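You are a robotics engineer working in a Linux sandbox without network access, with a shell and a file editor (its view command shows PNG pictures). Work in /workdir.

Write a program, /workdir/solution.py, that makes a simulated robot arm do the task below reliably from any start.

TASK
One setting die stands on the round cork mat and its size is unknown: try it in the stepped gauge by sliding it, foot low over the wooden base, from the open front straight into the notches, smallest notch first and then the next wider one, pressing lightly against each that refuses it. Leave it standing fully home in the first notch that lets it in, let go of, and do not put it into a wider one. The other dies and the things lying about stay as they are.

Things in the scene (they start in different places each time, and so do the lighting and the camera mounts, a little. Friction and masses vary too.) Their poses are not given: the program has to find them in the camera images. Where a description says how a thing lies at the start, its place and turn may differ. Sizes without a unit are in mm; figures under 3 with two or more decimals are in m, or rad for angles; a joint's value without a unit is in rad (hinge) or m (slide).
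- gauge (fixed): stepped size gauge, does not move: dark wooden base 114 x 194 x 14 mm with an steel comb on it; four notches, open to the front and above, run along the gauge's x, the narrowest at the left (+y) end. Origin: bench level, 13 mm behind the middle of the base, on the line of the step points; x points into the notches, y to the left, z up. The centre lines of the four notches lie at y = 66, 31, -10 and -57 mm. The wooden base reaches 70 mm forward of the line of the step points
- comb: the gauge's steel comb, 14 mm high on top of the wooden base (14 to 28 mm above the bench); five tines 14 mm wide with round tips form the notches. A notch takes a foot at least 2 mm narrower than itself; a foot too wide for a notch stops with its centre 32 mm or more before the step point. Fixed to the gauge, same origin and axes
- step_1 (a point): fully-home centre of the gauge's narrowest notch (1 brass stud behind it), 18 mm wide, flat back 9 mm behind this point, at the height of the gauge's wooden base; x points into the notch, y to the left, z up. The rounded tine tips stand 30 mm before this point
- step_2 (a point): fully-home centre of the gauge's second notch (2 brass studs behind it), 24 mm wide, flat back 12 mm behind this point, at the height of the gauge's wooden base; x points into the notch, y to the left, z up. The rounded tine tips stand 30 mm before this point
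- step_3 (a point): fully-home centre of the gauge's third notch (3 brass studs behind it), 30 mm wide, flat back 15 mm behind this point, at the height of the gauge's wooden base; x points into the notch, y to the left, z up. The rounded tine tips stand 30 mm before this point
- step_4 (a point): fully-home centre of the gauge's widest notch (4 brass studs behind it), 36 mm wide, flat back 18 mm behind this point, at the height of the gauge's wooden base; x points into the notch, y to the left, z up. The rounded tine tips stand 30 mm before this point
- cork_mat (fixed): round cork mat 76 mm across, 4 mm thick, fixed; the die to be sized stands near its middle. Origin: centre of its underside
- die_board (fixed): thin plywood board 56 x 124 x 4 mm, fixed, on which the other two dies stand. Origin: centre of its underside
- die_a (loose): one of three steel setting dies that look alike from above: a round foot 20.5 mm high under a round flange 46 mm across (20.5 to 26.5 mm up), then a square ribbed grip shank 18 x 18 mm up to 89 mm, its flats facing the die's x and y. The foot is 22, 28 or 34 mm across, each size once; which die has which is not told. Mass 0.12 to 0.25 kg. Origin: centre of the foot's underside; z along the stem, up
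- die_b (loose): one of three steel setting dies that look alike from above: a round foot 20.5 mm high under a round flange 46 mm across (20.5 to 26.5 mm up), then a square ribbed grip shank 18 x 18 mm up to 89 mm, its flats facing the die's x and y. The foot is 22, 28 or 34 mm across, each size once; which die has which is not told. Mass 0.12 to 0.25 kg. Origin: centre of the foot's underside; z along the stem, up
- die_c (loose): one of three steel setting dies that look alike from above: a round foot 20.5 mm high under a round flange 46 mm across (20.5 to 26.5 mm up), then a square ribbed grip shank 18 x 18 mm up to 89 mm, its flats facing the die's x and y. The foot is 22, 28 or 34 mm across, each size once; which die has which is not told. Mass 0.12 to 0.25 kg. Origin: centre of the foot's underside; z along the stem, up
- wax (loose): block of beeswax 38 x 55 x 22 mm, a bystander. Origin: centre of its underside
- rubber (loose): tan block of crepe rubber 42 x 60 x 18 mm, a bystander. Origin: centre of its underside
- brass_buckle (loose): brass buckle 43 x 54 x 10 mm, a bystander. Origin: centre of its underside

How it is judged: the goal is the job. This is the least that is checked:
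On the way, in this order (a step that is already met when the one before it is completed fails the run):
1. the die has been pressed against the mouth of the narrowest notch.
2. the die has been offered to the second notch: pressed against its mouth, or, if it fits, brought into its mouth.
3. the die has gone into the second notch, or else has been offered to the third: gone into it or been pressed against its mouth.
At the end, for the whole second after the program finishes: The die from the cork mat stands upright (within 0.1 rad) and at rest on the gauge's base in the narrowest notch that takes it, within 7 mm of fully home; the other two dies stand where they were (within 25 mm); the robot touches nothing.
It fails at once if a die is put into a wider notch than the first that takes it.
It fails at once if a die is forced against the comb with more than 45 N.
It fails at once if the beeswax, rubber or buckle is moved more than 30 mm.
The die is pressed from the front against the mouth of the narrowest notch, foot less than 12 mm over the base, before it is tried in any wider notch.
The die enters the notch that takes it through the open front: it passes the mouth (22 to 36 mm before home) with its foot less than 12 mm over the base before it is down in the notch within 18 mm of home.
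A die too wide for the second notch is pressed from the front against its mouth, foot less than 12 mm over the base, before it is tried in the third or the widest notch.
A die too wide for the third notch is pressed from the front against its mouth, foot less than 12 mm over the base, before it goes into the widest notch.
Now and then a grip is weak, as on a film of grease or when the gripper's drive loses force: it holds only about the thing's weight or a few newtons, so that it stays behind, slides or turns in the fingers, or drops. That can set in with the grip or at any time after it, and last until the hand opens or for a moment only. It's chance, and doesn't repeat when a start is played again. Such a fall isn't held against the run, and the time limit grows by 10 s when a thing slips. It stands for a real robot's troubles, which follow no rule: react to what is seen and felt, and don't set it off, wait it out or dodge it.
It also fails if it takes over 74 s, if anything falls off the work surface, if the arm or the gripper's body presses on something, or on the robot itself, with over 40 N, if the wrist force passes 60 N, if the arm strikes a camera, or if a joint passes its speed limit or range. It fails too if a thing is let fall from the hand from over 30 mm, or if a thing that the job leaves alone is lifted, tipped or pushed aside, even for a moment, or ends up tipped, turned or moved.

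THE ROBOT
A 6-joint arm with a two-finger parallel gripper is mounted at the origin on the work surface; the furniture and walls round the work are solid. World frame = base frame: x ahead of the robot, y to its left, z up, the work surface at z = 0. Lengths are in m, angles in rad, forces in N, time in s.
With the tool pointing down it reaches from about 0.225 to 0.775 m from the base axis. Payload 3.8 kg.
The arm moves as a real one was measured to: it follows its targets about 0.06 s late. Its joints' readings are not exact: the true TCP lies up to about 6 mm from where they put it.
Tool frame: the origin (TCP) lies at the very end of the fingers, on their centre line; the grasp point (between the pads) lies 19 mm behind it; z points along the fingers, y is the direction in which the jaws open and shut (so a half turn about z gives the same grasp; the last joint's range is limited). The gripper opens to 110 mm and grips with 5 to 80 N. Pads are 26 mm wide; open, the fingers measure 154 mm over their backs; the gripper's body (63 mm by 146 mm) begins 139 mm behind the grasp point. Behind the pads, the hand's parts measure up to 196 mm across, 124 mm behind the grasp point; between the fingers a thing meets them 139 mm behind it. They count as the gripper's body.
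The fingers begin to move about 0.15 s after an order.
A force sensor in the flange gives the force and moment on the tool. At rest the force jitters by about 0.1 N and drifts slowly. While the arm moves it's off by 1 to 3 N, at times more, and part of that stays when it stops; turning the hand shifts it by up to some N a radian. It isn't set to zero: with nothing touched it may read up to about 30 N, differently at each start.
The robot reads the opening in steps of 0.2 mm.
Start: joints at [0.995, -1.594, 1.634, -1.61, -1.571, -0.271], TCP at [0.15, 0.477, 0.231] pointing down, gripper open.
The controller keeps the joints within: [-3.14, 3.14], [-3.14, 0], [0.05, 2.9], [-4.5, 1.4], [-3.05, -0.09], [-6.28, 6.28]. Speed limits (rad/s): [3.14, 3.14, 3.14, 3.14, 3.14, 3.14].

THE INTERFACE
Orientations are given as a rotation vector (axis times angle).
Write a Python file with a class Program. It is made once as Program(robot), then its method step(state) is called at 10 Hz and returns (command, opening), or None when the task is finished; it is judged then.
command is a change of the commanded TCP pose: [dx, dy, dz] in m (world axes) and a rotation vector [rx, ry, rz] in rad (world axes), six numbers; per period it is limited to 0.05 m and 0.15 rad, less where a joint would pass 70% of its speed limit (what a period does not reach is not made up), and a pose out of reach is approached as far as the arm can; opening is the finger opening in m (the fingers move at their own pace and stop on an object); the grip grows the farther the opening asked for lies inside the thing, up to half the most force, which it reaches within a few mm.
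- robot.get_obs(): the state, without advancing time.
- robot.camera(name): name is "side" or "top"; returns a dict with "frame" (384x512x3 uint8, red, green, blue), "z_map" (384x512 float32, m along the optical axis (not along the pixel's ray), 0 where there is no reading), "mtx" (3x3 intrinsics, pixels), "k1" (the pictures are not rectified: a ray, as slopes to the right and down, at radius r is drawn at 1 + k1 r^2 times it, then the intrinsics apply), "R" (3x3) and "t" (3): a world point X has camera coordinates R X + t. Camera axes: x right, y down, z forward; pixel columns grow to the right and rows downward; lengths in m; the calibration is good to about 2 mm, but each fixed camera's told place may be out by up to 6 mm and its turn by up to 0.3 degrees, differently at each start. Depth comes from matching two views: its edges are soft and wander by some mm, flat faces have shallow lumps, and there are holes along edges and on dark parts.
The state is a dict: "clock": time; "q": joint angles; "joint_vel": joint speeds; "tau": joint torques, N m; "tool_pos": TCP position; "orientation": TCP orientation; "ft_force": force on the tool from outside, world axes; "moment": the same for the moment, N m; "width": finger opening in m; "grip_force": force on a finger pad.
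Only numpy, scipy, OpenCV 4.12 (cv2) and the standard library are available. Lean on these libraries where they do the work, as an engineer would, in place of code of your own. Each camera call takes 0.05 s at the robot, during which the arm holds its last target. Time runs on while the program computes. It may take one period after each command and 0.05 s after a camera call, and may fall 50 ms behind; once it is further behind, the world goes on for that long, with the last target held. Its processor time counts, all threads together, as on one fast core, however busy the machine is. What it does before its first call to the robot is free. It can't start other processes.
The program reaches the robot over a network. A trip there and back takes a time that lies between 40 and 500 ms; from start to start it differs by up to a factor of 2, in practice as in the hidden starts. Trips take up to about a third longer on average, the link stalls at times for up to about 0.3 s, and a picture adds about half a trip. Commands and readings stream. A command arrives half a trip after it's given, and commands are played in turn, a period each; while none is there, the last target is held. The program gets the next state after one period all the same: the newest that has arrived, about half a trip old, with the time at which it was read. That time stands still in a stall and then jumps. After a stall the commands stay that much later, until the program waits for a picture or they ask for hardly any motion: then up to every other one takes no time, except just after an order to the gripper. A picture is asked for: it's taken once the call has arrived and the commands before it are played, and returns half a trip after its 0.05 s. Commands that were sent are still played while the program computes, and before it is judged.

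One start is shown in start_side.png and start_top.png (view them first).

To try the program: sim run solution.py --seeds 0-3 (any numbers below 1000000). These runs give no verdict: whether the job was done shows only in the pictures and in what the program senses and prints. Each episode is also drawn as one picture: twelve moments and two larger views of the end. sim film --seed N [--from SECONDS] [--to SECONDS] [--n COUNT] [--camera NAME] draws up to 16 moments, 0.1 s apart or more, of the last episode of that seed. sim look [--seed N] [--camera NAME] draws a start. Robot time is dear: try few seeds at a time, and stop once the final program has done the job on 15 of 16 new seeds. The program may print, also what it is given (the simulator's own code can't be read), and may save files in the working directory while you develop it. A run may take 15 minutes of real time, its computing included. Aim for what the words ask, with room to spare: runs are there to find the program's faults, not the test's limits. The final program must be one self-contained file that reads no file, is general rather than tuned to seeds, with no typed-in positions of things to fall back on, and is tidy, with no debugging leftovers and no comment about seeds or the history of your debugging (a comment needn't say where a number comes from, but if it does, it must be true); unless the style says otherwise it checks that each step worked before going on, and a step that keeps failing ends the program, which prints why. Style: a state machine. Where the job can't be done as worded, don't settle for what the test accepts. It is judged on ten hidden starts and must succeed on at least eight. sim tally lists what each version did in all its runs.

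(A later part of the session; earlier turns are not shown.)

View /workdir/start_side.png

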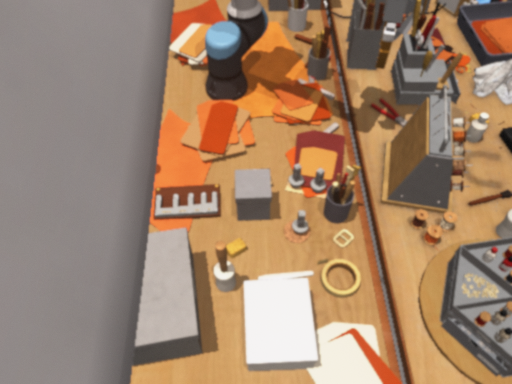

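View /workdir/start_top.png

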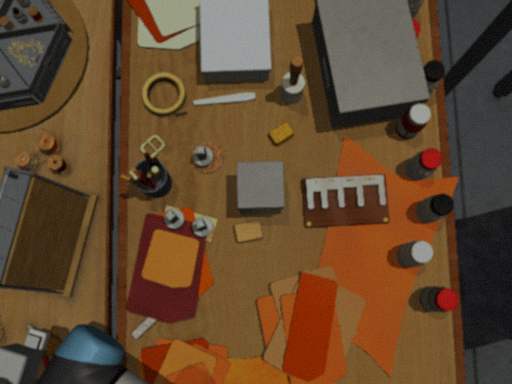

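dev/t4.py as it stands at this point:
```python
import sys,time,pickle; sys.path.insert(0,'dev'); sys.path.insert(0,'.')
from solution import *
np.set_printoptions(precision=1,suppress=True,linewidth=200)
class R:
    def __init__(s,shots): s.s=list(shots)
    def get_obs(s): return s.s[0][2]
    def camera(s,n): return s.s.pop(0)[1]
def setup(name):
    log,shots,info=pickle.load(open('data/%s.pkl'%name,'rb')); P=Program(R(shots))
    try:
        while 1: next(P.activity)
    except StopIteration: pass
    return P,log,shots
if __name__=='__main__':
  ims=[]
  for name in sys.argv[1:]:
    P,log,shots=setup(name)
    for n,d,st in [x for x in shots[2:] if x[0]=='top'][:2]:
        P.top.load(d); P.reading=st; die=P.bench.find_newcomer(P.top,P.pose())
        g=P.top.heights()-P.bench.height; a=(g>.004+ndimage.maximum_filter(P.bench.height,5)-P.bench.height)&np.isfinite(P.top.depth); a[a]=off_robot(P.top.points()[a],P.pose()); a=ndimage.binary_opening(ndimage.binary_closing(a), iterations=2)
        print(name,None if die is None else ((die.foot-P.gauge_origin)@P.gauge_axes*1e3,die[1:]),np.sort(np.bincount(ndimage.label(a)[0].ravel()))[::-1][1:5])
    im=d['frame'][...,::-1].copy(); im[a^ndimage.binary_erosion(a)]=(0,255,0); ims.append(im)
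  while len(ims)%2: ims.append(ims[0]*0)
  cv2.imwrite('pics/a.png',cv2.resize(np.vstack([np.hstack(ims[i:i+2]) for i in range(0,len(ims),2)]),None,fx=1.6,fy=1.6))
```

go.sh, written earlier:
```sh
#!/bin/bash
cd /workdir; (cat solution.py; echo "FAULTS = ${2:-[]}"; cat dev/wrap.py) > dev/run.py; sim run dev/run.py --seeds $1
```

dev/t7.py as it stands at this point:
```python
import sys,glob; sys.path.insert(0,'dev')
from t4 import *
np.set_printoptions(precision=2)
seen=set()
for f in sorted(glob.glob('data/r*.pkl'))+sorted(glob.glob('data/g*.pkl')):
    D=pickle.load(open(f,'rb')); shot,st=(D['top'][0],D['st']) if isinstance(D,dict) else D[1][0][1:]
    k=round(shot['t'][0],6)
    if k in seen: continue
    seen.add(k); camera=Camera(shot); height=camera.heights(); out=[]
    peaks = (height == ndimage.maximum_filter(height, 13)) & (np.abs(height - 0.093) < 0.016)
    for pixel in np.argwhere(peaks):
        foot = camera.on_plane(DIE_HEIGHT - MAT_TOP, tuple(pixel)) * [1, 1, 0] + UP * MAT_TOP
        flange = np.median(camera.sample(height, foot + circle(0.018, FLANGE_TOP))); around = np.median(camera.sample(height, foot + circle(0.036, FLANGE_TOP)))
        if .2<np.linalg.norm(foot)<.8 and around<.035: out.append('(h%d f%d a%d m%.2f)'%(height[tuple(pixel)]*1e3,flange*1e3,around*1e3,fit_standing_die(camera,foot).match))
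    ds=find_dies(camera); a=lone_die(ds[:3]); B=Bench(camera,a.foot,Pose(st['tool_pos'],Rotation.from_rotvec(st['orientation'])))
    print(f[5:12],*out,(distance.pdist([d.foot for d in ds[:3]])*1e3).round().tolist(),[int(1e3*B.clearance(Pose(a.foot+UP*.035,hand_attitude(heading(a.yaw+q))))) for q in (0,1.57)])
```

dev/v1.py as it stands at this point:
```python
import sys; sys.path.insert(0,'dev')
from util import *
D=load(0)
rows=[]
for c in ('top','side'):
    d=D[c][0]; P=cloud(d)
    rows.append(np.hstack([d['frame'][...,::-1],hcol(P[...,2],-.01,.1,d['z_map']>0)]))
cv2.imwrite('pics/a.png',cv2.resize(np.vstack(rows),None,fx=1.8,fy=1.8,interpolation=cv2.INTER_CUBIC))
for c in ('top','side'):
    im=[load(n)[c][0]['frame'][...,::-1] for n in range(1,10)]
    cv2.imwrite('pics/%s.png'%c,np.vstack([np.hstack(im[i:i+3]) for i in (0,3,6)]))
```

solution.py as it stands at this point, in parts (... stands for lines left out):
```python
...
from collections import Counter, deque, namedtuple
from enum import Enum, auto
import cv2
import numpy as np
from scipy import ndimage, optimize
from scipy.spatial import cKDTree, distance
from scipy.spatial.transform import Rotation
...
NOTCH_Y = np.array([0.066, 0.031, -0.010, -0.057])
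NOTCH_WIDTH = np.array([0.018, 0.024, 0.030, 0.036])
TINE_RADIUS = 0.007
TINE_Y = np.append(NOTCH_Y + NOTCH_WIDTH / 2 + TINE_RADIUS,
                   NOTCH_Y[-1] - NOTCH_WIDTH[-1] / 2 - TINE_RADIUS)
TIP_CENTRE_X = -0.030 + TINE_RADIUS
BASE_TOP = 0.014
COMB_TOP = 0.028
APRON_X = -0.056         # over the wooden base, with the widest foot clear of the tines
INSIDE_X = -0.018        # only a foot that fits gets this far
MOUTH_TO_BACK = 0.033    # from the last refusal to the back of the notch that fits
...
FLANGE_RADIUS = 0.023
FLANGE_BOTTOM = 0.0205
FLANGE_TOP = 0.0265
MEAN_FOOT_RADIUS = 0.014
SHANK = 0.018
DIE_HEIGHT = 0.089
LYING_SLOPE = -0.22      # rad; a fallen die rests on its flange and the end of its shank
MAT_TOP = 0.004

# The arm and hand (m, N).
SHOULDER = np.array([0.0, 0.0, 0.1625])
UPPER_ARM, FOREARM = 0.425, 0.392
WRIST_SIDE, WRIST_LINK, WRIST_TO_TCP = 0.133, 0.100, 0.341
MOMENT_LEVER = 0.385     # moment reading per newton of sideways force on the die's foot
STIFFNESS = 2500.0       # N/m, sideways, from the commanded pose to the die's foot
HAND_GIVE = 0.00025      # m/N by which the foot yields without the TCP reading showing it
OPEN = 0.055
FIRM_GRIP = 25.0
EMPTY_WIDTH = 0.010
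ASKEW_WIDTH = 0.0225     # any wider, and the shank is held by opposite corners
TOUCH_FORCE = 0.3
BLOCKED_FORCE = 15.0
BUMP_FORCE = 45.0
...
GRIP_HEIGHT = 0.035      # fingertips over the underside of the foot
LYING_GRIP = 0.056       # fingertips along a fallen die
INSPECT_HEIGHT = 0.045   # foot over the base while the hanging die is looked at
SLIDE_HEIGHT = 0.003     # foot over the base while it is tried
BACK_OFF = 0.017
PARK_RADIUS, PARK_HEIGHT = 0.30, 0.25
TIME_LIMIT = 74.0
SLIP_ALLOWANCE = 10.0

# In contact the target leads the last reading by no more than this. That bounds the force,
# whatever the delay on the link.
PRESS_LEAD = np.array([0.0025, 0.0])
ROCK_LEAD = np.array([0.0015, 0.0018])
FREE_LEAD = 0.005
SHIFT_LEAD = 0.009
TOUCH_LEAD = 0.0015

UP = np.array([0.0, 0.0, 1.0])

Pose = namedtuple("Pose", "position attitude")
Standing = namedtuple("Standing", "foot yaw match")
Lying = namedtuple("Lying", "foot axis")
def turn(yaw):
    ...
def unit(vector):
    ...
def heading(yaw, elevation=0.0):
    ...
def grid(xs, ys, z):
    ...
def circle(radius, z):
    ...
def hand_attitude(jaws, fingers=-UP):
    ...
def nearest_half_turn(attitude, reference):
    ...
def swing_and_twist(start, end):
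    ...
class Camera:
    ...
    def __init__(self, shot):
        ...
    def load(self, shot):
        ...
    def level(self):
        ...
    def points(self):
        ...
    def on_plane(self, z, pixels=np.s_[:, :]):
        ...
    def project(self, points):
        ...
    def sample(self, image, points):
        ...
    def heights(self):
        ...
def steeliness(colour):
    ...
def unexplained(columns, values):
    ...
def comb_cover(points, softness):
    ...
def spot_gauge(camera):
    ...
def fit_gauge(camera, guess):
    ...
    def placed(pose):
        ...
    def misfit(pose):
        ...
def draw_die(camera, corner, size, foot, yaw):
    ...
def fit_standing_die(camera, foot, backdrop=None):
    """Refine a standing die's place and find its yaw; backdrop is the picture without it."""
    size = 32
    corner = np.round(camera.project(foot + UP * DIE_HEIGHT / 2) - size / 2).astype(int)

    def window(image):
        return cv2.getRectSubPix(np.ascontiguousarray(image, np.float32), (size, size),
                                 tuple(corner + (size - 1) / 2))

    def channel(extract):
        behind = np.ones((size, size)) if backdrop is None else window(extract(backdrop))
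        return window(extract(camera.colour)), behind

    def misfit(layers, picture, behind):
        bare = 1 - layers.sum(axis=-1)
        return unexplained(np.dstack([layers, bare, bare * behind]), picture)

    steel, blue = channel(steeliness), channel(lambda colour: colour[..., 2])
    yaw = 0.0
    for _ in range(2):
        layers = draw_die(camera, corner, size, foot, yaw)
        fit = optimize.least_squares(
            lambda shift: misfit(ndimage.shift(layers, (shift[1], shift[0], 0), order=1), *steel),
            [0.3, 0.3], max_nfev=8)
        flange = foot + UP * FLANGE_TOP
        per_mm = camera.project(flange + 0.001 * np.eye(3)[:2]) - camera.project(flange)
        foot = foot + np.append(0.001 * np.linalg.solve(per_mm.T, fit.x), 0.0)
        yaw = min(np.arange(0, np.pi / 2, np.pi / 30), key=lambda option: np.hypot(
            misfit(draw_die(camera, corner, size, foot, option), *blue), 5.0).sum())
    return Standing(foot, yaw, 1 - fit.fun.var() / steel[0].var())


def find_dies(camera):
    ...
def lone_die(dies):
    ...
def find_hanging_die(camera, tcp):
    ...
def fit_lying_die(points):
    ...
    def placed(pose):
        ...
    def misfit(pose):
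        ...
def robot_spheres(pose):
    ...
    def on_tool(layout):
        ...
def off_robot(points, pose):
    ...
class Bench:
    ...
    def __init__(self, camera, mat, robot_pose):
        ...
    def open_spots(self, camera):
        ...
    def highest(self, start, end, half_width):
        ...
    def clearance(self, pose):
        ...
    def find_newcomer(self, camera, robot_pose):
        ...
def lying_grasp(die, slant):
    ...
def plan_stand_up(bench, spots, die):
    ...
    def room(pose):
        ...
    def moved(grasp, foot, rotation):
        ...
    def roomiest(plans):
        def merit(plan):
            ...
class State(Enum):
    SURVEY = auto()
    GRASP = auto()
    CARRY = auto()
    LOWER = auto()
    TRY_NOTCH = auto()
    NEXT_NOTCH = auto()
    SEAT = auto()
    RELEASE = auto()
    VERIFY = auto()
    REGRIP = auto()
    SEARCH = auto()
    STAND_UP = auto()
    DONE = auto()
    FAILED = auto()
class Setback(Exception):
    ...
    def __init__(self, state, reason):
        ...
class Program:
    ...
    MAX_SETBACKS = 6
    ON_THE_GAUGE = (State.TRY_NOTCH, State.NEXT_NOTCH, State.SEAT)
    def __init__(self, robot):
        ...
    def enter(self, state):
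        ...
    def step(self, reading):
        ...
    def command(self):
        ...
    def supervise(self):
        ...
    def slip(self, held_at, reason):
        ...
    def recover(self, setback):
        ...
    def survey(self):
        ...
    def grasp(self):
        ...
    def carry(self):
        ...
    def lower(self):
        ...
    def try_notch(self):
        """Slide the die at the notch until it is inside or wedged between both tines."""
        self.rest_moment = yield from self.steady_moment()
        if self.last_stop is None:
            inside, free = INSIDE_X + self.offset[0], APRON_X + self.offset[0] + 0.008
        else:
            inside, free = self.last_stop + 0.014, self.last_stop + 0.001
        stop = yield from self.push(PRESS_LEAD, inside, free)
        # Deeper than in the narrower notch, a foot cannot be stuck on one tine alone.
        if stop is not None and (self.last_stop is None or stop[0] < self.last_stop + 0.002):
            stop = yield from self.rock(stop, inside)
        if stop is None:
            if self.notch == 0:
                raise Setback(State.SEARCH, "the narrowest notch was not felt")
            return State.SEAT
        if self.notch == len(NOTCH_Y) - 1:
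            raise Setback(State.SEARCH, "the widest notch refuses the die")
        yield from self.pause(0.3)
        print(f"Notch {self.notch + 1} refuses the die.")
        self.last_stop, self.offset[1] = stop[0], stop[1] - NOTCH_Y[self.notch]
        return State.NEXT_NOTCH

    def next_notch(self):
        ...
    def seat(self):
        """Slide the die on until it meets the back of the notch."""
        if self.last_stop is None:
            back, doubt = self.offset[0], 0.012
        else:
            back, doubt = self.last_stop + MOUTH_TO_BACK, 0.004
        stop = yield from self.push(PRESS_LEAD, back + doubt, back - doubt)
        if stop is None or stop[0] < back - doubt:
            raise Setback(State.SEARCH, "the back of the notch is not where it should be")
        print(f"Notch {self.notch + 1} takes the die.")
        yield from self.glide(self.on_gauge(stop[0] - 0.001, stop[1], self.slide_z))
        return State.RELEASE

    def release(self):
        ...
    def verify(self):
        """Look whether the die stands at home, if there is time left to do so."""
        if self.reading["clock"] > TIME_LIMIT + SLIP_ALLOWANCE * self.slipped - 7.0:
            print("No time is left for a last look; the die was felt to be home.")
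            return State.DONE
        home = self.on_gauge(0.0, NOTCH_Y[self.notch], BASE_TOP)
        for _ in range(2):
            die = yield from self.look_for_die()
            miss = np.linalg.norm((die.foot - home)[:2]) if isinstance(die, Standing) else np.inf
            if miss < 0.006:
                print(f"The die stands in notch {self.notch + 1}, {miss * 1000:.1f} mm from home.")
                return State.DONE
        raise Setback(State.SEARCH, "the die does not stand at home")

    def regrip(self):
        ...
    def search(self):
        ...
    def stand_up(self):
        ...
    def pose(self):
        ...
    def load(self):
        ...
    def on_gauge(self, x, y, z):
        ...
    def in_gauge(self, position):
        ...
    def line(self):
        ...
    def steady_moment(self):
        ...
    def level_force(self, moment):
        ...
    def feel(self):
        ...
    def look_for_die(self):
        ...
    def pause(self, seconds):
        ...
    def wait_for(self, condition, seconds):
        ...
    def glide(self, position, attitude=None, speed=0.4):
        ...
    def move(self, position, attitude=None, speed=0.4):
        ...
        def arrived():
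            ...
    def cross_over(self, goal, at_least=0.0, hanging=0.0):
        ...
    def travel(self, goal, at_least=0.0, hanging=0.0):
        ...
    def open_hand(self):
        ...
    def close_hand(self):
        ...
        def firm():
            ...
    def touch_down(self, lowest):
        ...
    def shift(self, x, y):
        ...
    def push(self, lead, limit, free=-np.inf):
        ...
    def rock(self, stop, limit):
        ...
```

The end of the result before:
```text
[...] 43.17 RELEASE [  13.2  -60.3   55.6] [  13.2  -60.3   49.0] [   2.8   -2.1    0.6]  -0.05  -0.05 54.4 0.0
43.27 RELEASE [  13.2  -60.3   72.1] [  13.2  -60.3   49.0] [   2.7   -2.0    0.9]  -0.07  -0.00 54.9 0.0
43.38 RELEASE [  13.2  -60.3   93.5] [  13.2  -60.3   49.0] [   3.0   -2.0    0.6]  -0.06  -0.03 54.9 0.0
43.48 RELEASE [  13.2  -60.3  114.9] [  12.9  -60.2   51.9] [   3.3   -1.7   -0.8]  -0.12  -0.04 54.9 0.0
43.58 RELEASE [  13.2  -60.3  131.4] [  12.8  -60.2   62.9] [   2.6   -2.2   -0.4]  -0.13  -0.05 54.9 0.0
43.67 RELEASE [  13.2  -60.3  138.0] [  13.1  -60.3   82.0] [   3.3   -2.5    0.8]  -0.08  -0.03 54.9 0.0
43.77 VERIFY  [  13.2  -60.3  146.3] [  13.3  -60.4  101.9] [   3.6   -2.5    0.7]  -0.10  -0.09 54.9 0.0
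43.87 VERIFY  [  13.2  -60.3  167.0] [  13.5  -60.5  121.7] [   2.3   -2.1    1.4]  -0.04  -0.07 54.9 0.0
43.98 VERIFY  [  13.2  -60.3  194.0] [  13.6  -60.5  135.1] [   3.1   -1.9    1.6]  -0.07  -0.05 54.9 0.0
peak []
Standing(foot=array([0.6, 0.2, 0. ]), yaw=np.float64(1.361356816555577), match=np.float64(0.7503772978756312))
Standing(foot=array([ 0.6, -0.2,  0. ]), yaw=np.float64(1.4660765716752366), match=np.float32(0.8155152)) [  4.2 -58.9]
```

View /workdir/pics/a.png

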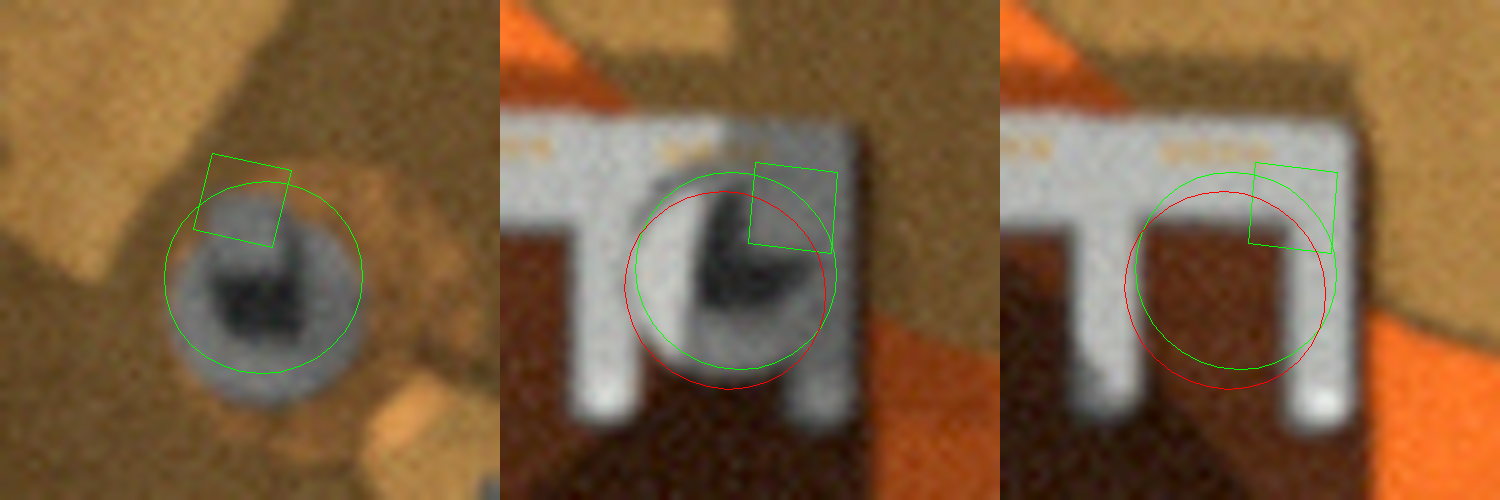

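```bash
cd /workdir; cp solution.py dev/sol_prev.py; python3 - <<'E'
s=open('/workdir/solution.py').read()
def rep(a,b):
    global s
    assert s.count(a)==1,a
    s=s.replace(a,b)
a=s.index("    yaw = 0.0\n    for _ in range(2):"); b=s.index("        flange = foot + UP * FLANGE_TOP\n")
s=s[:a]+'''
    def cost(shift, layers):
        moved = cv2.warpAffine(layers, np.c_[np.eye(2), shift], (size, size))
        return misfit(moved, *steel).var()

    yaw = 0.0
    for reach in (4.0, 0.8):  # pixels
        layers = draw_die(camera, corner, size, foot, yaw)
        shift, least = optimize.brute(cost, [(-reach, reach)] * 2, (layers,), Ns=9, finish=None,
                                      full_output=True)[:2]
'''+s[b:]
rep("per_mm.T, fit.x)","per_mm.T, shift)")
rep("1 - fit.fun.var() / steel[0].var()","1 - least / steel[0].var()")
rep("""STIFFNESS = 2500.0       # N/m, sideways, from the commanded pose to the die's foot
HAND_GIVE = 0.00025      # m/N by which the foot yields without the TCP reading showing it
""","""# Along the gauge's x and y: N/m from the commanded pose to the die's foot, and m/N by which
# the foot yields without the TCP reading showing it.
STIFFNESS = np.array([2300.0, 3600.0])
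HAND_GIVE = np.array([0.00030, 0.00014])
""")
rep("ROCK_LEAD = np.array([0.0015, 0.0018])","ROCK_LEAD = np.array([0.0016, 0.0013])")
rep("""        # Deeper than in the narrower notch, a foot cannot be stuck on one tine alone.
        if stop is not None and (self.last_stop is None or stop[0] < self.last_stop + 0.002):
            stop = yield from self.rock(stop, inside)
""","""        if stop is not None:
            # A foot that is too wide stops 3 to 5 mm deeper than in the narrower notch, where
            # it cannot be stuck on one tine alone. Any other stop has to be put to the test.
            if self.last_stop is None or not 0.002 < stop[0] - self.last_stop < 0.007:
                stop = yield from self.rock(stop, inside)
""")
rep("""        print(f"Notch {self.notch + 1} refuses the die.")""","""        print(f"Notch {self.notch + 1} refuses the die at x = {stop[0] * 1000:.1f} mm.")""")
rep("""        print(f"Notch {self.notch + 1} takes the die.")""","""        print(f"Notch {self.notch + 1} takes the die, up to x = {stop[0] * 1000:.1f} mm.")""")
rep("""        home = self.on_gauge(0.0, NOTCH_Y[self.notch], BASE_TOP)
        for _ in range(2):
            die = yield from self.look_for_die()
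            miss = np.linalg.norm((die.foot - home)[:2]) if isinstance(die, Standing) else np.inf
            if miss < 0.006:
                print(f"The die stands in notch {self.notch + 1}, {miss * 1000:.1f} mm from home.")
                return State.DONE
""","""        for _ in range(2):
            die = yield from self.look_for_die()
            if not isinstance(die, Standing):
                continue
            # The comb holds the die to its sides and back, so only a shortfall is judged tightly.
            miss = self.in_gauge(die.foot) - [0.0, NOTCH_Y[self.notch]]
            if miss[0] > -0.005 and np.linalg.norm(miss) < 0.010:
                print(f"The die is seen standing {np.linalg.norm(miss) * 1000:.1f} mm from home.")
                return State.DONE
""")
open('/workdir/solution.py','w').write(s)
E
cat > dev/t8.py <<'E'
import sys,glob; sys.path.insert(0,'dev')
from t4 import *
import sol_prev
seen=set(); ims=[]
for f in sorted(glob.glob('data/r*.pkl')):
    P,log,shots=setup(f[5:-4]); t=time.process_time(); ds=find_dies(P.top); t=time.process_time()-t
    old=sol_prev.lone_die(sol_prev.find_dies(P.top)[:3]); die=P.die
    u0,v0=np.round(P.top.project(die.foot+[0,0,.045])-18).astype(int)
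    im=cv2.resize(np.clip(P.top.colour[v0:v0+36,u0:u0+36,::-1]*1.3,0,255).astype(np.uint8),None,fx=8,fy=8,interpolation=cv2.INTER_CUBIC)
    sq=np.array([[1, 1], [-1, 1], [-1, -1], [1, -1]]) * SHANK / 2
    for Q in (np.c_[sq,[DIE_HEIGHT]*4]@turn(die.yaw).T+die.foot,np.c_[sq,[FLANGE_TOP]*4]@turn(die.yaw).T+die.foot,circle(.023,FLANGE_TOP)+die.foot):
        cv2.polylines(im,[((P.top.project(Q)-[u0,v0]+.5)*8).astype(np.int32)],True,(0,255,0))
    ims.append(im)
    n,d,st=shots[-1]; P.top.load(d); P.reading=st; e=P.bench.find_newcomer(P.top,P.pose())
    print(f,'%.2f'%t,[round(float(d.match),2) for d in ds],(die.foot-old.foot)*1e3,round(np.degrees(die.yaw-old.yaw)),'end',P.in_gauge(e.foot)*1e3 if isinstance(e,Standing) else e)
while len(ims)%6: ims.append(ims[0]*0)
cv2.imwrite('pics/a.png',np.vstack([np.hstack(ims[i:i+6]) for i in range(0,len(ims),6)]))
E
OMP_NUM_THREADS=1 python3 dev/t8.py
```

View /workdir/pics/a.png

```text
data/r100297.pkl 0.21 [0.98, 0.88, 0.75] [ 0.8 -0.7  0. ] 6 end [  1.6 -57.3]
data/r100978.pkl 0.26 [0.96, 0.89, 0.82] [0.  0.3 0. ] 0 end [ 1.  32.3]
data/r101390.pkl 0.13 [0.98, 0.93, 0.9] [-0.8 -0.3  0. ] 0 end [ 0.6 30. ]
data/r105074.pkl 0.14 [0.95, 0.91, 0.9] [2.6 1.7 0. ] 6 end [-0.5 -8.5]
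data/r105368.pkl 0.15 [0.93, 0.89, 0.85] [0.4 0.6 0. ] -6 end [  1. -11.]
data/r108359.pkl 0.17 [0.94, 0.93, 0.84] [2.  1.4 0. ] 24 end [ -0.5 -10. ]
data/r109281.pkl 0.13 [0.92, 0.81, 0.76] [ 0.6 -0.1  0. ] 0 end [  1.4 -58.4]
data/r111144.pkl 0.15 [0.97, 0.85, 0.84] [-0.6  0.4  0. ] -84 end [ 2.4 32.3]
data/r111430.pkl 0.13 [0.98, 0.95, 0.86] [0.2 1.  0. ] 0 end [  0.  -56.6]
data/r59121.pkl 0.24 [0.96, 0.91, 0.75] [-8.  -1.1  0. ] -78 end [  4.5 -58.9]
data/r72978.pkl 0.13 [0.96, 0.96, 0.81] [0.8 1.  0. ] 0 end None
data/r73149.pkl 0.24 [0.95, 0.82, 0.62] [-1.  -0.5  0. ] 0 end [ 0.3 29.3]
data/r76130.pkl 0.14 [0.98, 0.93, 0.83] [0.7 0.2 0. ] 0 end [ 0.7 -9.5]
data/r78450.pkl 0.14 [0.98, 0.84, 0.82] [-0.2 -0.   0. ] 6 end [-0.1 -8.6]
data/r88012.pkl 0.14 [0.96, 0.88, 0.76] [1.3 0.5 0. ] -18 end [ 0.5 -7.9]
data/r91463.pkl 0.15 [0.95, 0.94, 0.88] [2.9 1.1 0. ] -6 end [ 0.2 29.6]
data/r96314.pkl 0.23 [0.95, 0.91, 0.74] [2.  1.6 0. ] 0 end [  0.5 -56.3]
data/r97773.pkl 0.13 [0.96, 0.89, 0.85] [1.  0.6 0. ] -6 end [ 0.1 -9.7]
data/r98710.pkl 0.18 [0.93, 0.87, 0.72] [-0.4  0.4  0. ] 6 end [ 0.8 -9.6]
```

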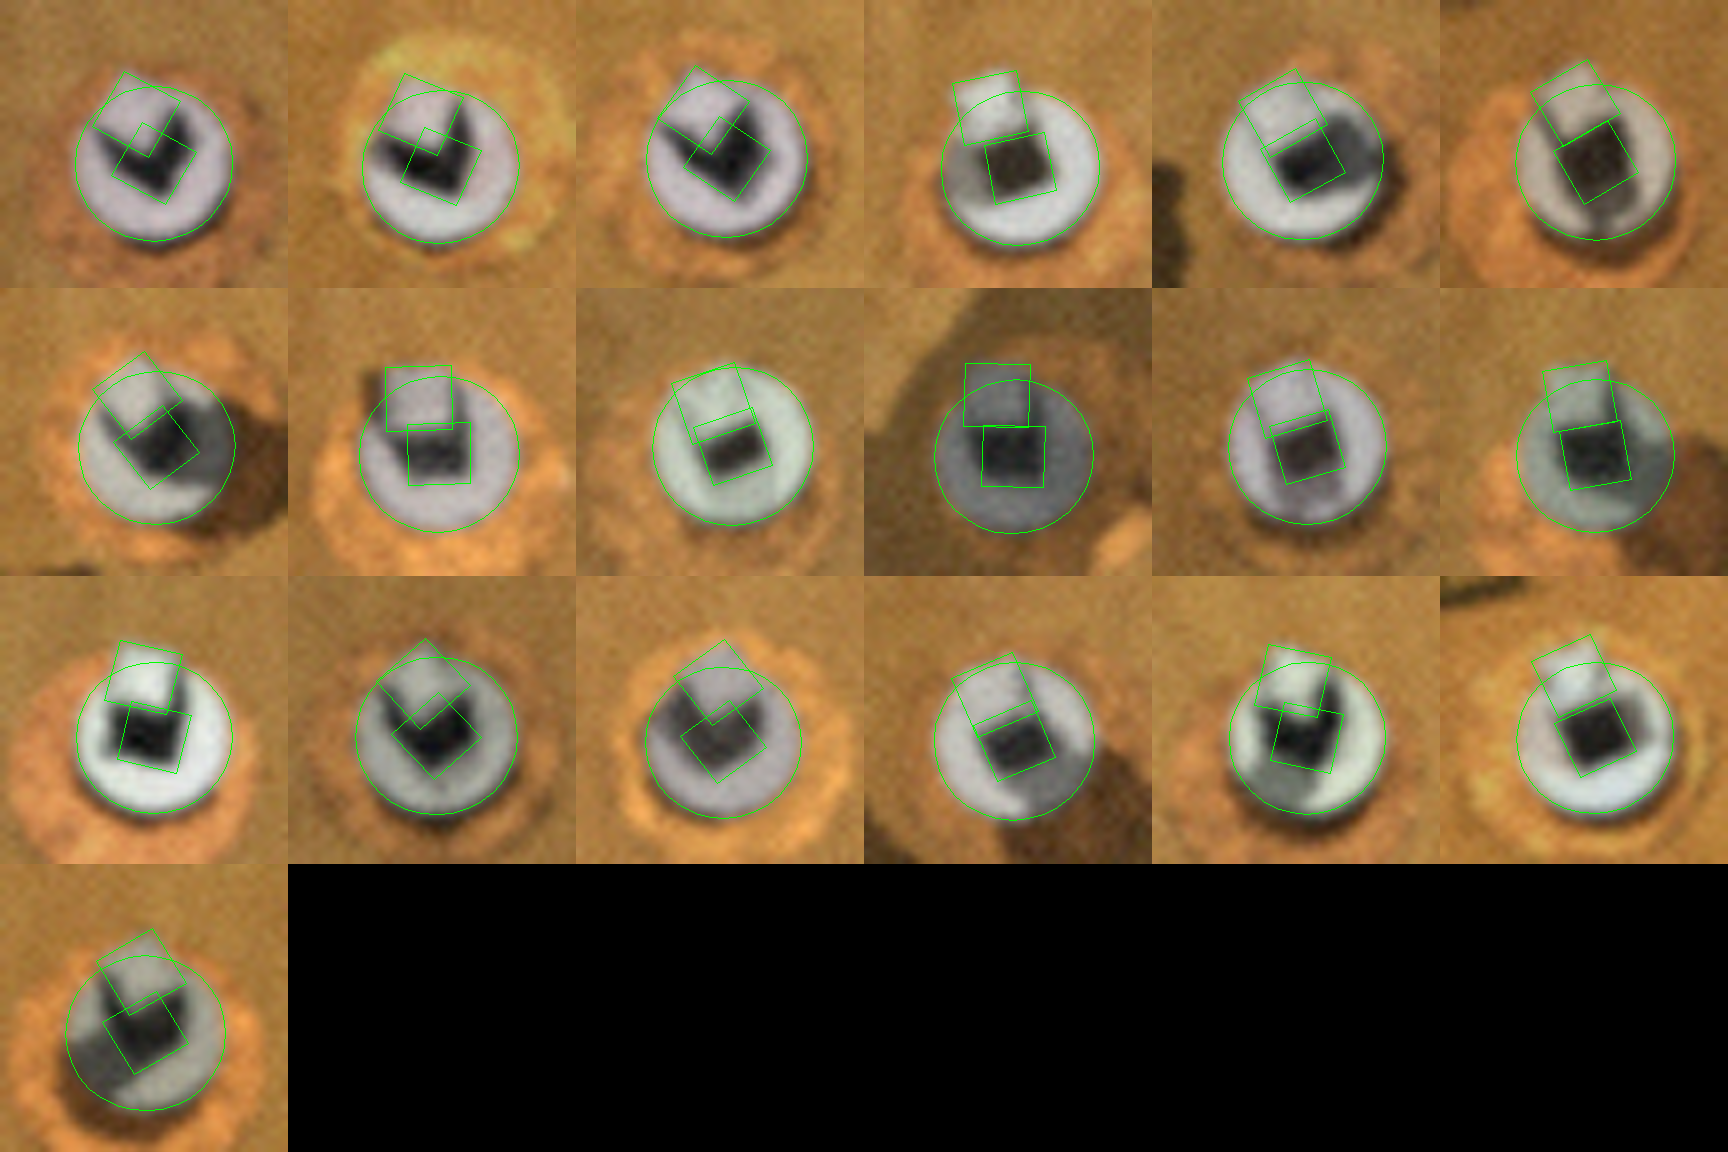

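```bash
cd /workdir; awk 'length>100{print FNR": "length}' solution.py; dev/go.sh 110,18 "[('CARRY',0,0.9,0.6,0.022)]"
```

```text
seed 110: ran (14.4 s, 0.82 s of it while the program computed)
  peaks (forces smoothed over 0.04 s; joint_speed as a share of its limit): {'wrist_N': 4.62, 'joint_speed': 0.58}
  printed:
    8.3 s, CARRY: the die is gone from the hand
    11.4 s, SEARCH: the die is not to be seen
    11.7 s, SEARCH: the die is not to be seen
    12.1 s, SEARCH: the die is not to be seen
    12.4 s, SEARCH: the die is not to be seen
    12.7 s, SEARCH: the die is not to be seen
    13.0 s, SEARCH: the die is not to be seen
    Giving up in SEARCH: the die is not to be seen
    r73149 SURVEY@0.0 GRASP@0.5 [[0.637, 0.193, 0.004], 0.209, 0.946] CARRY@6.3 FAULT@7.2 SEARCH@8.3 SEARCH@11.4 SEARCH@11.7 SEARCH@12.1 SEARCH@12.4 SEARCH@12.7 FAILED@13.0
    weak [8.2 8.2] 1 widths [] max side force 0.1
seed 18: ran (13.93 s, 0.68 s of it while the program computed)
  peaks (forces smoothed over 0.04 s; joint_speed as a share of its limit): {'wrist_N': 6.81, 'joint_speed': 0.51}
  printed:
    7.7 s, CARRY: the die is gone from the hand
    10.8 s, STAND_UP: there is no room to pick up the fallen die
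    11.2 s, STAND_UP: there is no room to pick up the fallen die
    11.5 s, STAND_UP: there is no room to pick up the fallen die
    11.8 s, STAND_UP: there is no room to pick up the fallen die
    12.2 s, STAND_UP: there is no room to pick up the fallen die
    12.5 s, STAND_UP: there is no room to pick up the fallen die
    Giving up in STAND_UP: there is no room to pick up the fallen die
    r112342 SURVEY@0.0 GRASP@0.5 [[0.613, 0.238, 0.004], 0.942, 0.971] CARRY@5.6 FAULT@6.6 SEARCH@7.7 STAND_UP@10.8 [[0.433, 0.034, 0.026], [0.899, -0.389, -0.203]] SEARCH@10.8 STAND_UP@11.2 [[0.434, 0.035, 0.024], [0.903, -0.395, -0.172]] SEARCH@11.2 STAND_UP@11.5 [[0.434, 0.032, 0.025], [0.915, -0.354, -0.195]] SEARCH@11.5 STAND_UP@11.8 [[0.434, 0.035, 0.026], [0.895, -0.399, -0.197]] SEARCH@11.8 STAND_UP@12.2 [[0.435, 0.035, 0.024], [0.901, -0.403, -0.162]] SEARCH@12.2 STAND_UP@12.5 [[0.433, 0.036, 0.024], [0.9, -0.406, -0.16]] FAILED@12.5
    weak [6.9 6.9] 1 widths [] max side force 0.1
seed 18 drawn, picture: /workdir/pics/film_49_18.png
seed 110 drawn, picture: /workdir/pics/film_49_110.png
2 run
```

```bash
cd /workdir; python3 dev/t4.py r73149 r112342
```

View /workdir/pics/a.png

```text
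r73149 None [125  70  13  13]
r73149 None [113  76  70]
r112342 (array([-93.8, 133.2,  25.9]), (array([ 0.9, -0.4, -0.2]),)) [501  13  13  13]
r112342 (array([-93.2, 134.3,  23.6]), (array([ 0.9, -0.4, -0.2]),)) [490 107  84  71]
```

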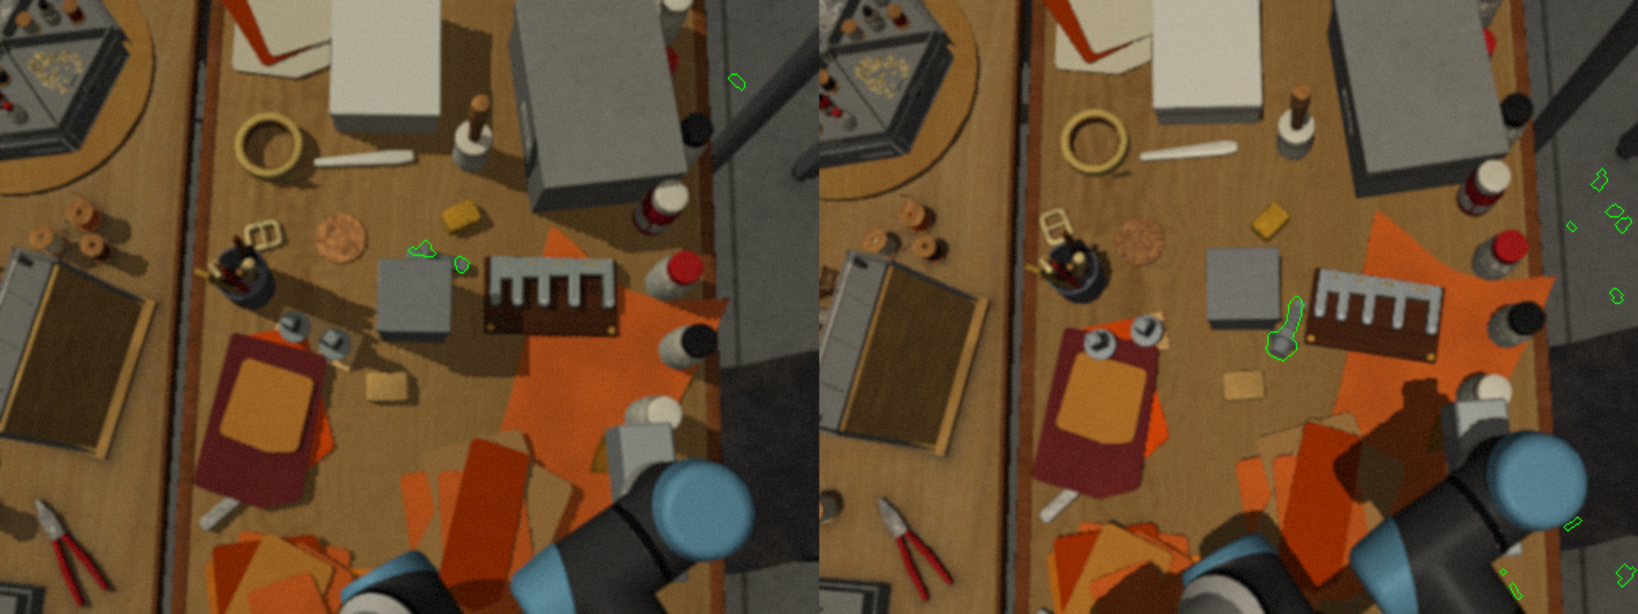

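```bash
cd /workdir; md5sum solution.py; sim run solution.py --seeds 200-207 | grep -v drawn
```

```text
a26c61d90c96cd567316b2b8d2c49b73  solution.py
seed 200: ran (33.46 s, 0.47 s of it while the program computed)
  peaks (forces smoothed over 0.04 s; joint_speed as a share of its limit): {'wrist_N': 17.73, 'joint_speed': 0.57}
  printed:
    Notch 1 refuses the die at x = -46.3 mm.
    Notch 2 refuses the die at x = -41.6 mm.
    Notch 3 takes the die, up to x = -7.7 mm.
    The die is seen standing 1.3 mm from home.
seed 201: ran (33.12 s, 0.61 s of it while the program computed)
  peaks (forces smoothed over 0.04 s; joint_speed as a share of its limit): {'wrist_N': 13.06, 'joint_speed': 0.55}
  printed:
    Notch 1 refuses the die at x = -45.6 mm.
    Notch 2 refuses the die at x = -41.2 mm.
    Notch 3 takes the die, up to x = -6.9 mm.
    The die is seen standing 1.6 mm from home.
seed 202: ran (34.58 s, 0.56 s of it while the program computed)
  peaks (forces smoothed over 0.04 s; joint_speed as a share of its limit): {'wrist_N': 19.58, 'joint_speed': 0.3}
  printed:
    Notch 1 refuses the die at x = -32.3 mm.
    Notch 2 refuses the die at x = -27.4 mm.
    Notch 3 takes the die, up to x = 6.4 mm.
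    The die is seen standing 1.7 mm from home.
seed 203: ran (35.16 s, 0.57 s of it while the program computed)
  peaks (forces smoothed over 0.04 s; joint_speed as a share of its limit): {'wrist_N': 14.98, 'joint_speed': 0.29}
  printed:
    6.8 s, GRASP: poor grip, gripping again
    Notch 1 refuses the die at x = -34.0 mm.
    Notch 2 refuses the die at x = -29.6 mm.
    Notch 3 takes the die, up to x = 4.4 mm.
    The die is seen standing 4.0 mm from home.
seed 204: ran (32.27 s, 0.46 s of it while the program computed)
  peaks (forces smoothed over 0.04 s; joint_speed as a share of its limit): {'wrist_N': 13.6, 'joint_speed': 0.29}
  printed:
    Notch 1 refuses the die at x = -32.9 mm.
    Notch 2 refuses the die at x = -28.5 mm.
    Notch 3 takes the die, up to x = 5.3 mm.
    The die is seen standing 1.8 mm from home.
seed 205: ran (37.05 s, 0.53 s of it while the program computed)
  peaks (forces smoothed over 0.04 s; joint_speed as a share of its limit): {'wrist_N': 13.46, 'joint_speed': 0.5}
  printed:
    Notch 1 refuses the die at x = -42.1 mm.
    Notch 2 refuses the die at x = -36.6 mm.
    Notch 3 takes the die, up to x = -1.3 mm.
    The die is seen standing 2.0 mm from home.
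seed 206: ran (34.08 s, 0.46 s of it while the program computed)
  peaks (forces smoothed over 0.04 s; joint_speed as a share of its limit): {'wrist_N': 13.13, 'joint_speed': 0.3}
  printed:
    Notch 1 refuses the die at x = -34.9 mm.
    Notch 2 refuses the die at x = -30.1 mm.
    Notch 3 takes the die, up to x = 3.8 mm.
    The die is seen standing 3.7 mm from home.
seed 207: ran (28.15 s, 0.55 s of it while the program computed)
  peaks (forces smoothed over 0.04 s; joint_speed as a share of its limit): {'wrist_N': 15.22, 'joint_speed': 0.57}
  printed:
    Notch 1 refuses the die at x = -39.2 mm.
    Notch 2 takes the die, up to x = -5.8 mm.
    The die is seen standing 2.6 mm from home.
8 run
```

```bash
cd /workdir; sim run solution.py --seeds 208-215 | grep -v drawn; python3 - <<'E'
import cv2,glob,os,numpy as np
ims=[]
for s in range(200,216):
    f=max(glob.glob('pics/film_*_%d.png'%s),key=os.path.getmtime); im=cv2.imread(f)
    a=im[225:450,:][:0]; end=im[675+110:675+320,130:530]; end=cv2.resize(end,None,fx=1.2,fy=1.2); cv2.putText(end,str(s),(5,20),0,.7,(255,255,255),2); ims.append(end)
cv2.imwrite('pics/a.png',np.vstack([np.hstack(ims[i:i+4]) for i in range(0,16,4)]))
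E
```

View /workdir/pics/a.png

```text
seed 208: ran (36.38 s, 0.47 s of it while the program computed)
  peaks (forces smoothed over 0.04 s; joint_speed as a share of its limit): {'wrist_N': 16.69, 'joint_speed': 0.54}
  printed:
    Notch 1 refuses the die at x = -38.7 mm.
    Notch 2 refuses the die at x = -34.5 mm.
    Notch 3 takes the die, up to x = -0.5 mm.
    The die is seen standing 1.9 mm from home.
seed 209: ran (28.56 s, 0.57 s of it while the program computed)
  peaks (forces smoothed over 0.04 s; joint_speed as a share of its limit): {'wrist_N': 12.21, 'joint_speed': 0.58}
  printed:
    Notch 1 refuses the die at x = -39.7 mm.
    Notch 2 takes the die, up to x = -6.3 mm.
    The die is seen standing 0.7 mm from home.
seed 210: ran (40.27 s, 0.53 s of it while the program computed)
  peaks (forces smoothed over 0.04 s; joint_speed as a share of its limit): {'wrist_N': 13.54, 'joint_speed': 0.3}
  printed:
    Notch 1 refuses the die at x = -40.0 mm.
    Notch 2 refuses the die at x = -36.9 mm.
    Notch 3 refuses the die at x = -32.7 mm.
    Notch 4 takes the die, up to x = 1.9 mm.
    The die is seen standing 1.9 mm from home.
seed 211: ran (27.02 s, 0.34 s of it while the program computed)
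  peaks (forces smoothed over 0.04 s; joint_speed as a share of its limit): {'wrist_N': 13.41, 'joint_speed': 0.29}
  printed:
    Notch 1 refuses the die at x = -29.5 mm.
    Notch 2 takes the die, up to x = 3.6 mm.
    The die is seen standing 2.2 mm from home.
seed 212: ran (41.26 s, 0.75 s of it while the program computed)
  peaks (forces smoothed over 0.04 s; joint_speed as a share of its limit): {'wrist_N': 12.99, 'joint_speed': 0.29}
  printed:
    Notch 1 refuses the die at x = -40.4 mm.
    Notch 2 refuses the die at x = -37.3 mm.
    Notch 3 refuses the die at x = -32.2 mm.
    Notch 4 takes the die, up to x = 2.5 mm.
    The die is seen standing 2.4 mm from home.
seed 213: ran (30.99 s, 0.42 s of it while the program computed)
  peaks (forces smoothed over 0.04 s; joint_speed as a share of its limit): {'wrist_N': 14.86, 'joint_speed': 0.48}
  printed:
    Notch 1 refuses the die at x = -36.5 mm.
    Notch 2 takes the die, up to x = -3.1 mm.
    The die is seen standing 0.8 mm from home.
seed 214: ran (44.4 s, 0.51 s of it while the program computed)
  peaks (forces smoothed over 0.04 s; joint_speed as a share of its limit): {'wrist_N': 16.89, 'joint_speed': 0.56}
  printed:
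    12.2 s, LOWER: the grip has been weak on the way
    15.7 s, REGRIP: poor grip, gripping again
    Notch 1 refuses the die at x = -42.2 mm.
    Notch 2 refuses the die at x = -37.6 mm.
    Notch 3 takes the die, up to x = -3.9 mm.
    The die is seen standing 1.6 mm from home.
seed 215: ran (30.1 s, 0.47 s of it while the program computed)
  peaks (forces smoothed over 0.04 s; joint_speed as a share of its limit): {'wrist_N': 14.72, 'joint_speed': 0.31}
  printed:
    Notch 1 refuses the die at x = -32.7 mm.
    Notch 2 takes the die, up to x = 0.6 mm.
    The die is seen standing 2.3 mm from home.
8 run
```

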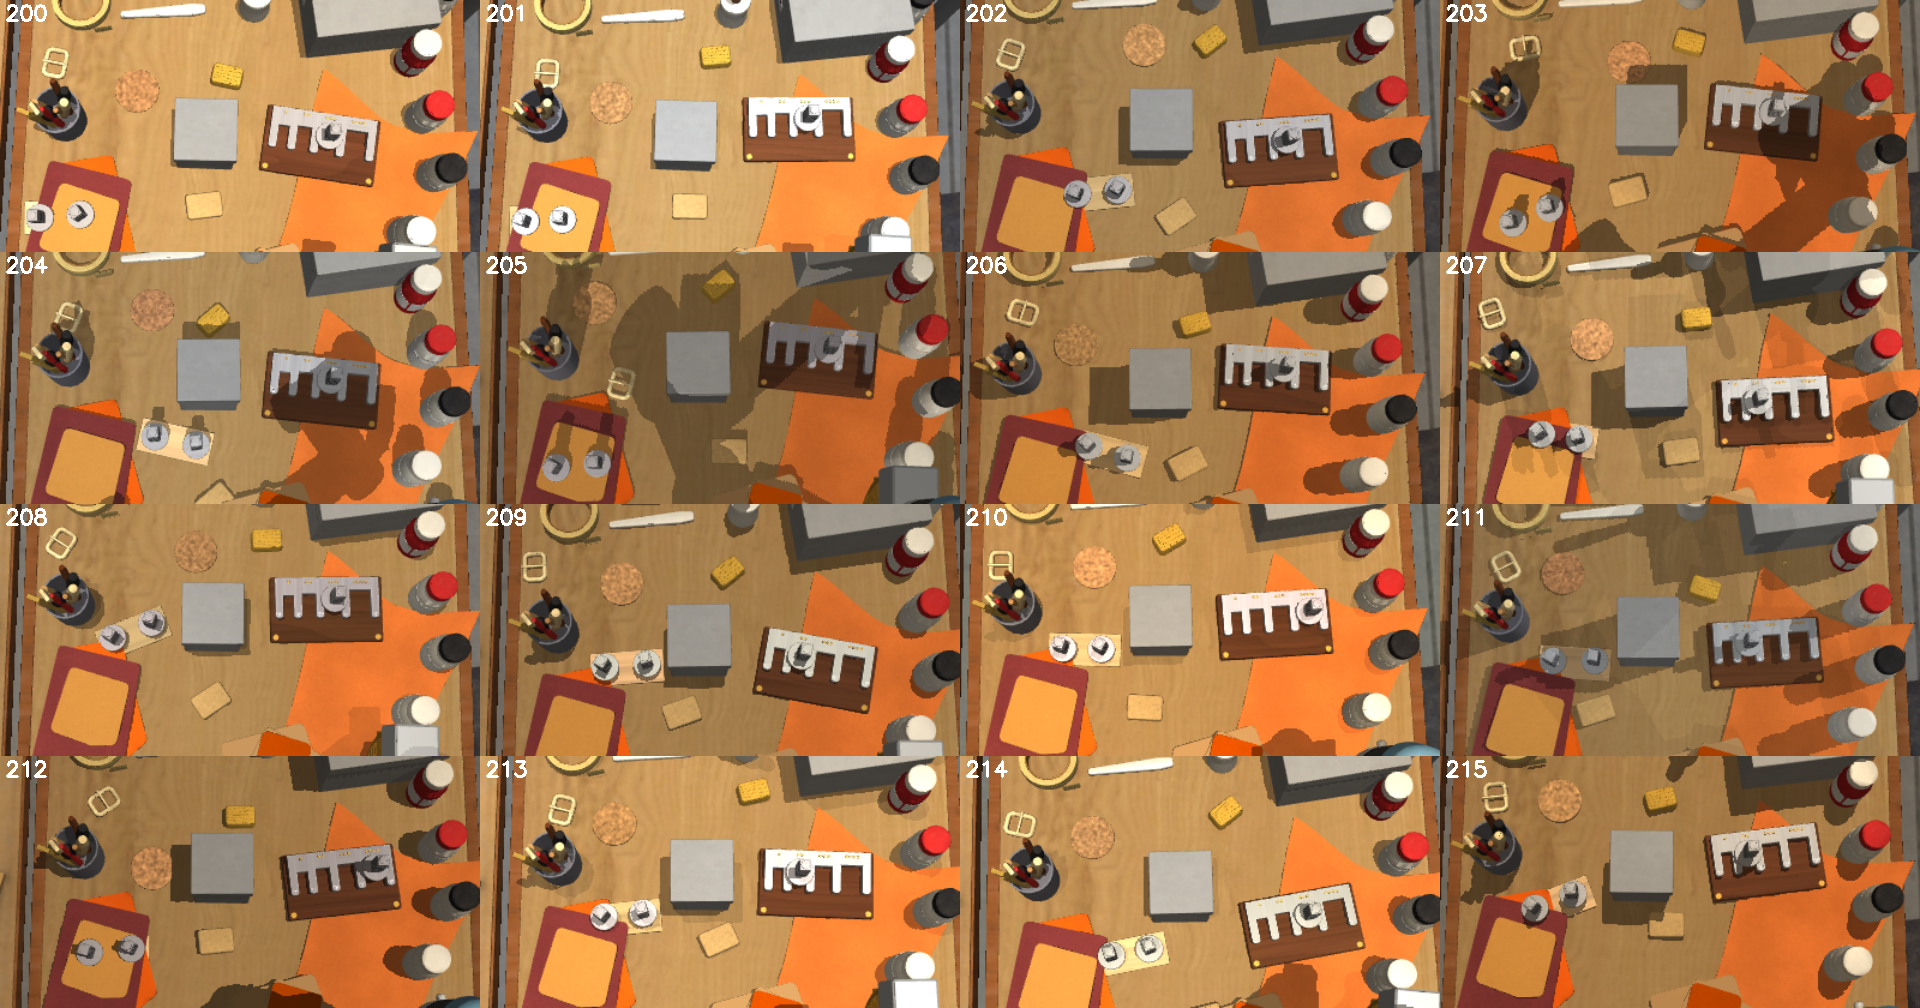

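```bash
cd /workdir; sim film --seed 205 --from 0 --to 37 --n 4 --camera top; sim tally; md5sum solution.py; python3 - <<'E'
import re,ast
s=open('solution.py').read()
names=set(re.findall(r'\b[A-Z][A-Z_]+\b',s))|set(re.findall(r'def (\w+)',s))
print('used once:',[n for n in names if len(re.findall(r'\b%s\b'%n,s))==1]); print(re.findall(r'(?i)seed|open\(|pickle|debug',s))
E
```

```text
picture: /workdir/pics/part_2_205.png
versions 1-7: 22 runs
version 8, dev/run.py: 2 runs, on seeds 4,8; peak wrist force 18 N, highest fall 81 mm, largest shift of a thing to be left alone 0 mm
version 9, dev/run.py: 2 runs, on seeds 10-11; peak wrist force 12 N, highest fall 126 mm, largest shift of a thing to be left alone 0 mm
version 10, dev/run.py: 2 runs, on seeds 12-13; peak wrist force 17 N, highest fall 0 mm, largest shift of a thing to be left alone 0 mm
version 11, dev/run.py: 1 runs, on seeds 14; peak wrist force 15 N, highest fall 0 mm, largest shift of a thing to be left alone 0 mm
version 12, dev/run.py: 1 runs, on seeds 15; peak wrist force 16 N, highest fall 0 mm, largest shift of a thing to be left alone 0 mm
version 13, dev/run.py: 2 runs, on seeds 12-13; peak wrist force 18 N, highest fall 0 mm, largest shift of a thing to be left alone 0 mm
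version 14, dev/run.py: 1 runs, on seeds 16; peak wrist force 16 N, highest fall 0 mm, largest shift of a thing to be left alone 0 mm
version 15, dev/run.py: 1 runs, on seeds 17; peak wrist force 44 N, highest fall 0 mm, largest shift of a thing to be left alone 0 mm
version 16, solution.py: 11 runs, on seeds 100-110; peak wrist force 19 N, highest fall 0 mm, largest shift of a thing to be left alone 0 mm
version 17, dev/run.py: 2 runs, on seeds 106,110; peak wrist force 16 N, highest fall 0 mm, largest shift of a thing to be left alone 0 mm
version 18, dev/run.py: 2 runs, on seeds 18,110; peak wrist force 7 N, highest fall 119 mm, largest shift of a thing to be left alone 0 mm
version 19, solution.py as it stands: 16 runs, on seeds 200-215; peak wrist force 20 N, highest fall 0 mm, largest shift of a thing to be left alone 0 mm
a26c61d90c96cd567316b2b8d2c49b73  solution.py
used once: ['release', 'seat', 'TM_CCOEFF_NORMED', 'verify', 'carry', 'INTER_AREA', 'next_notch', 'search', 'stand_up', 'try_notch', 'regrip', 'survey']
[]
```

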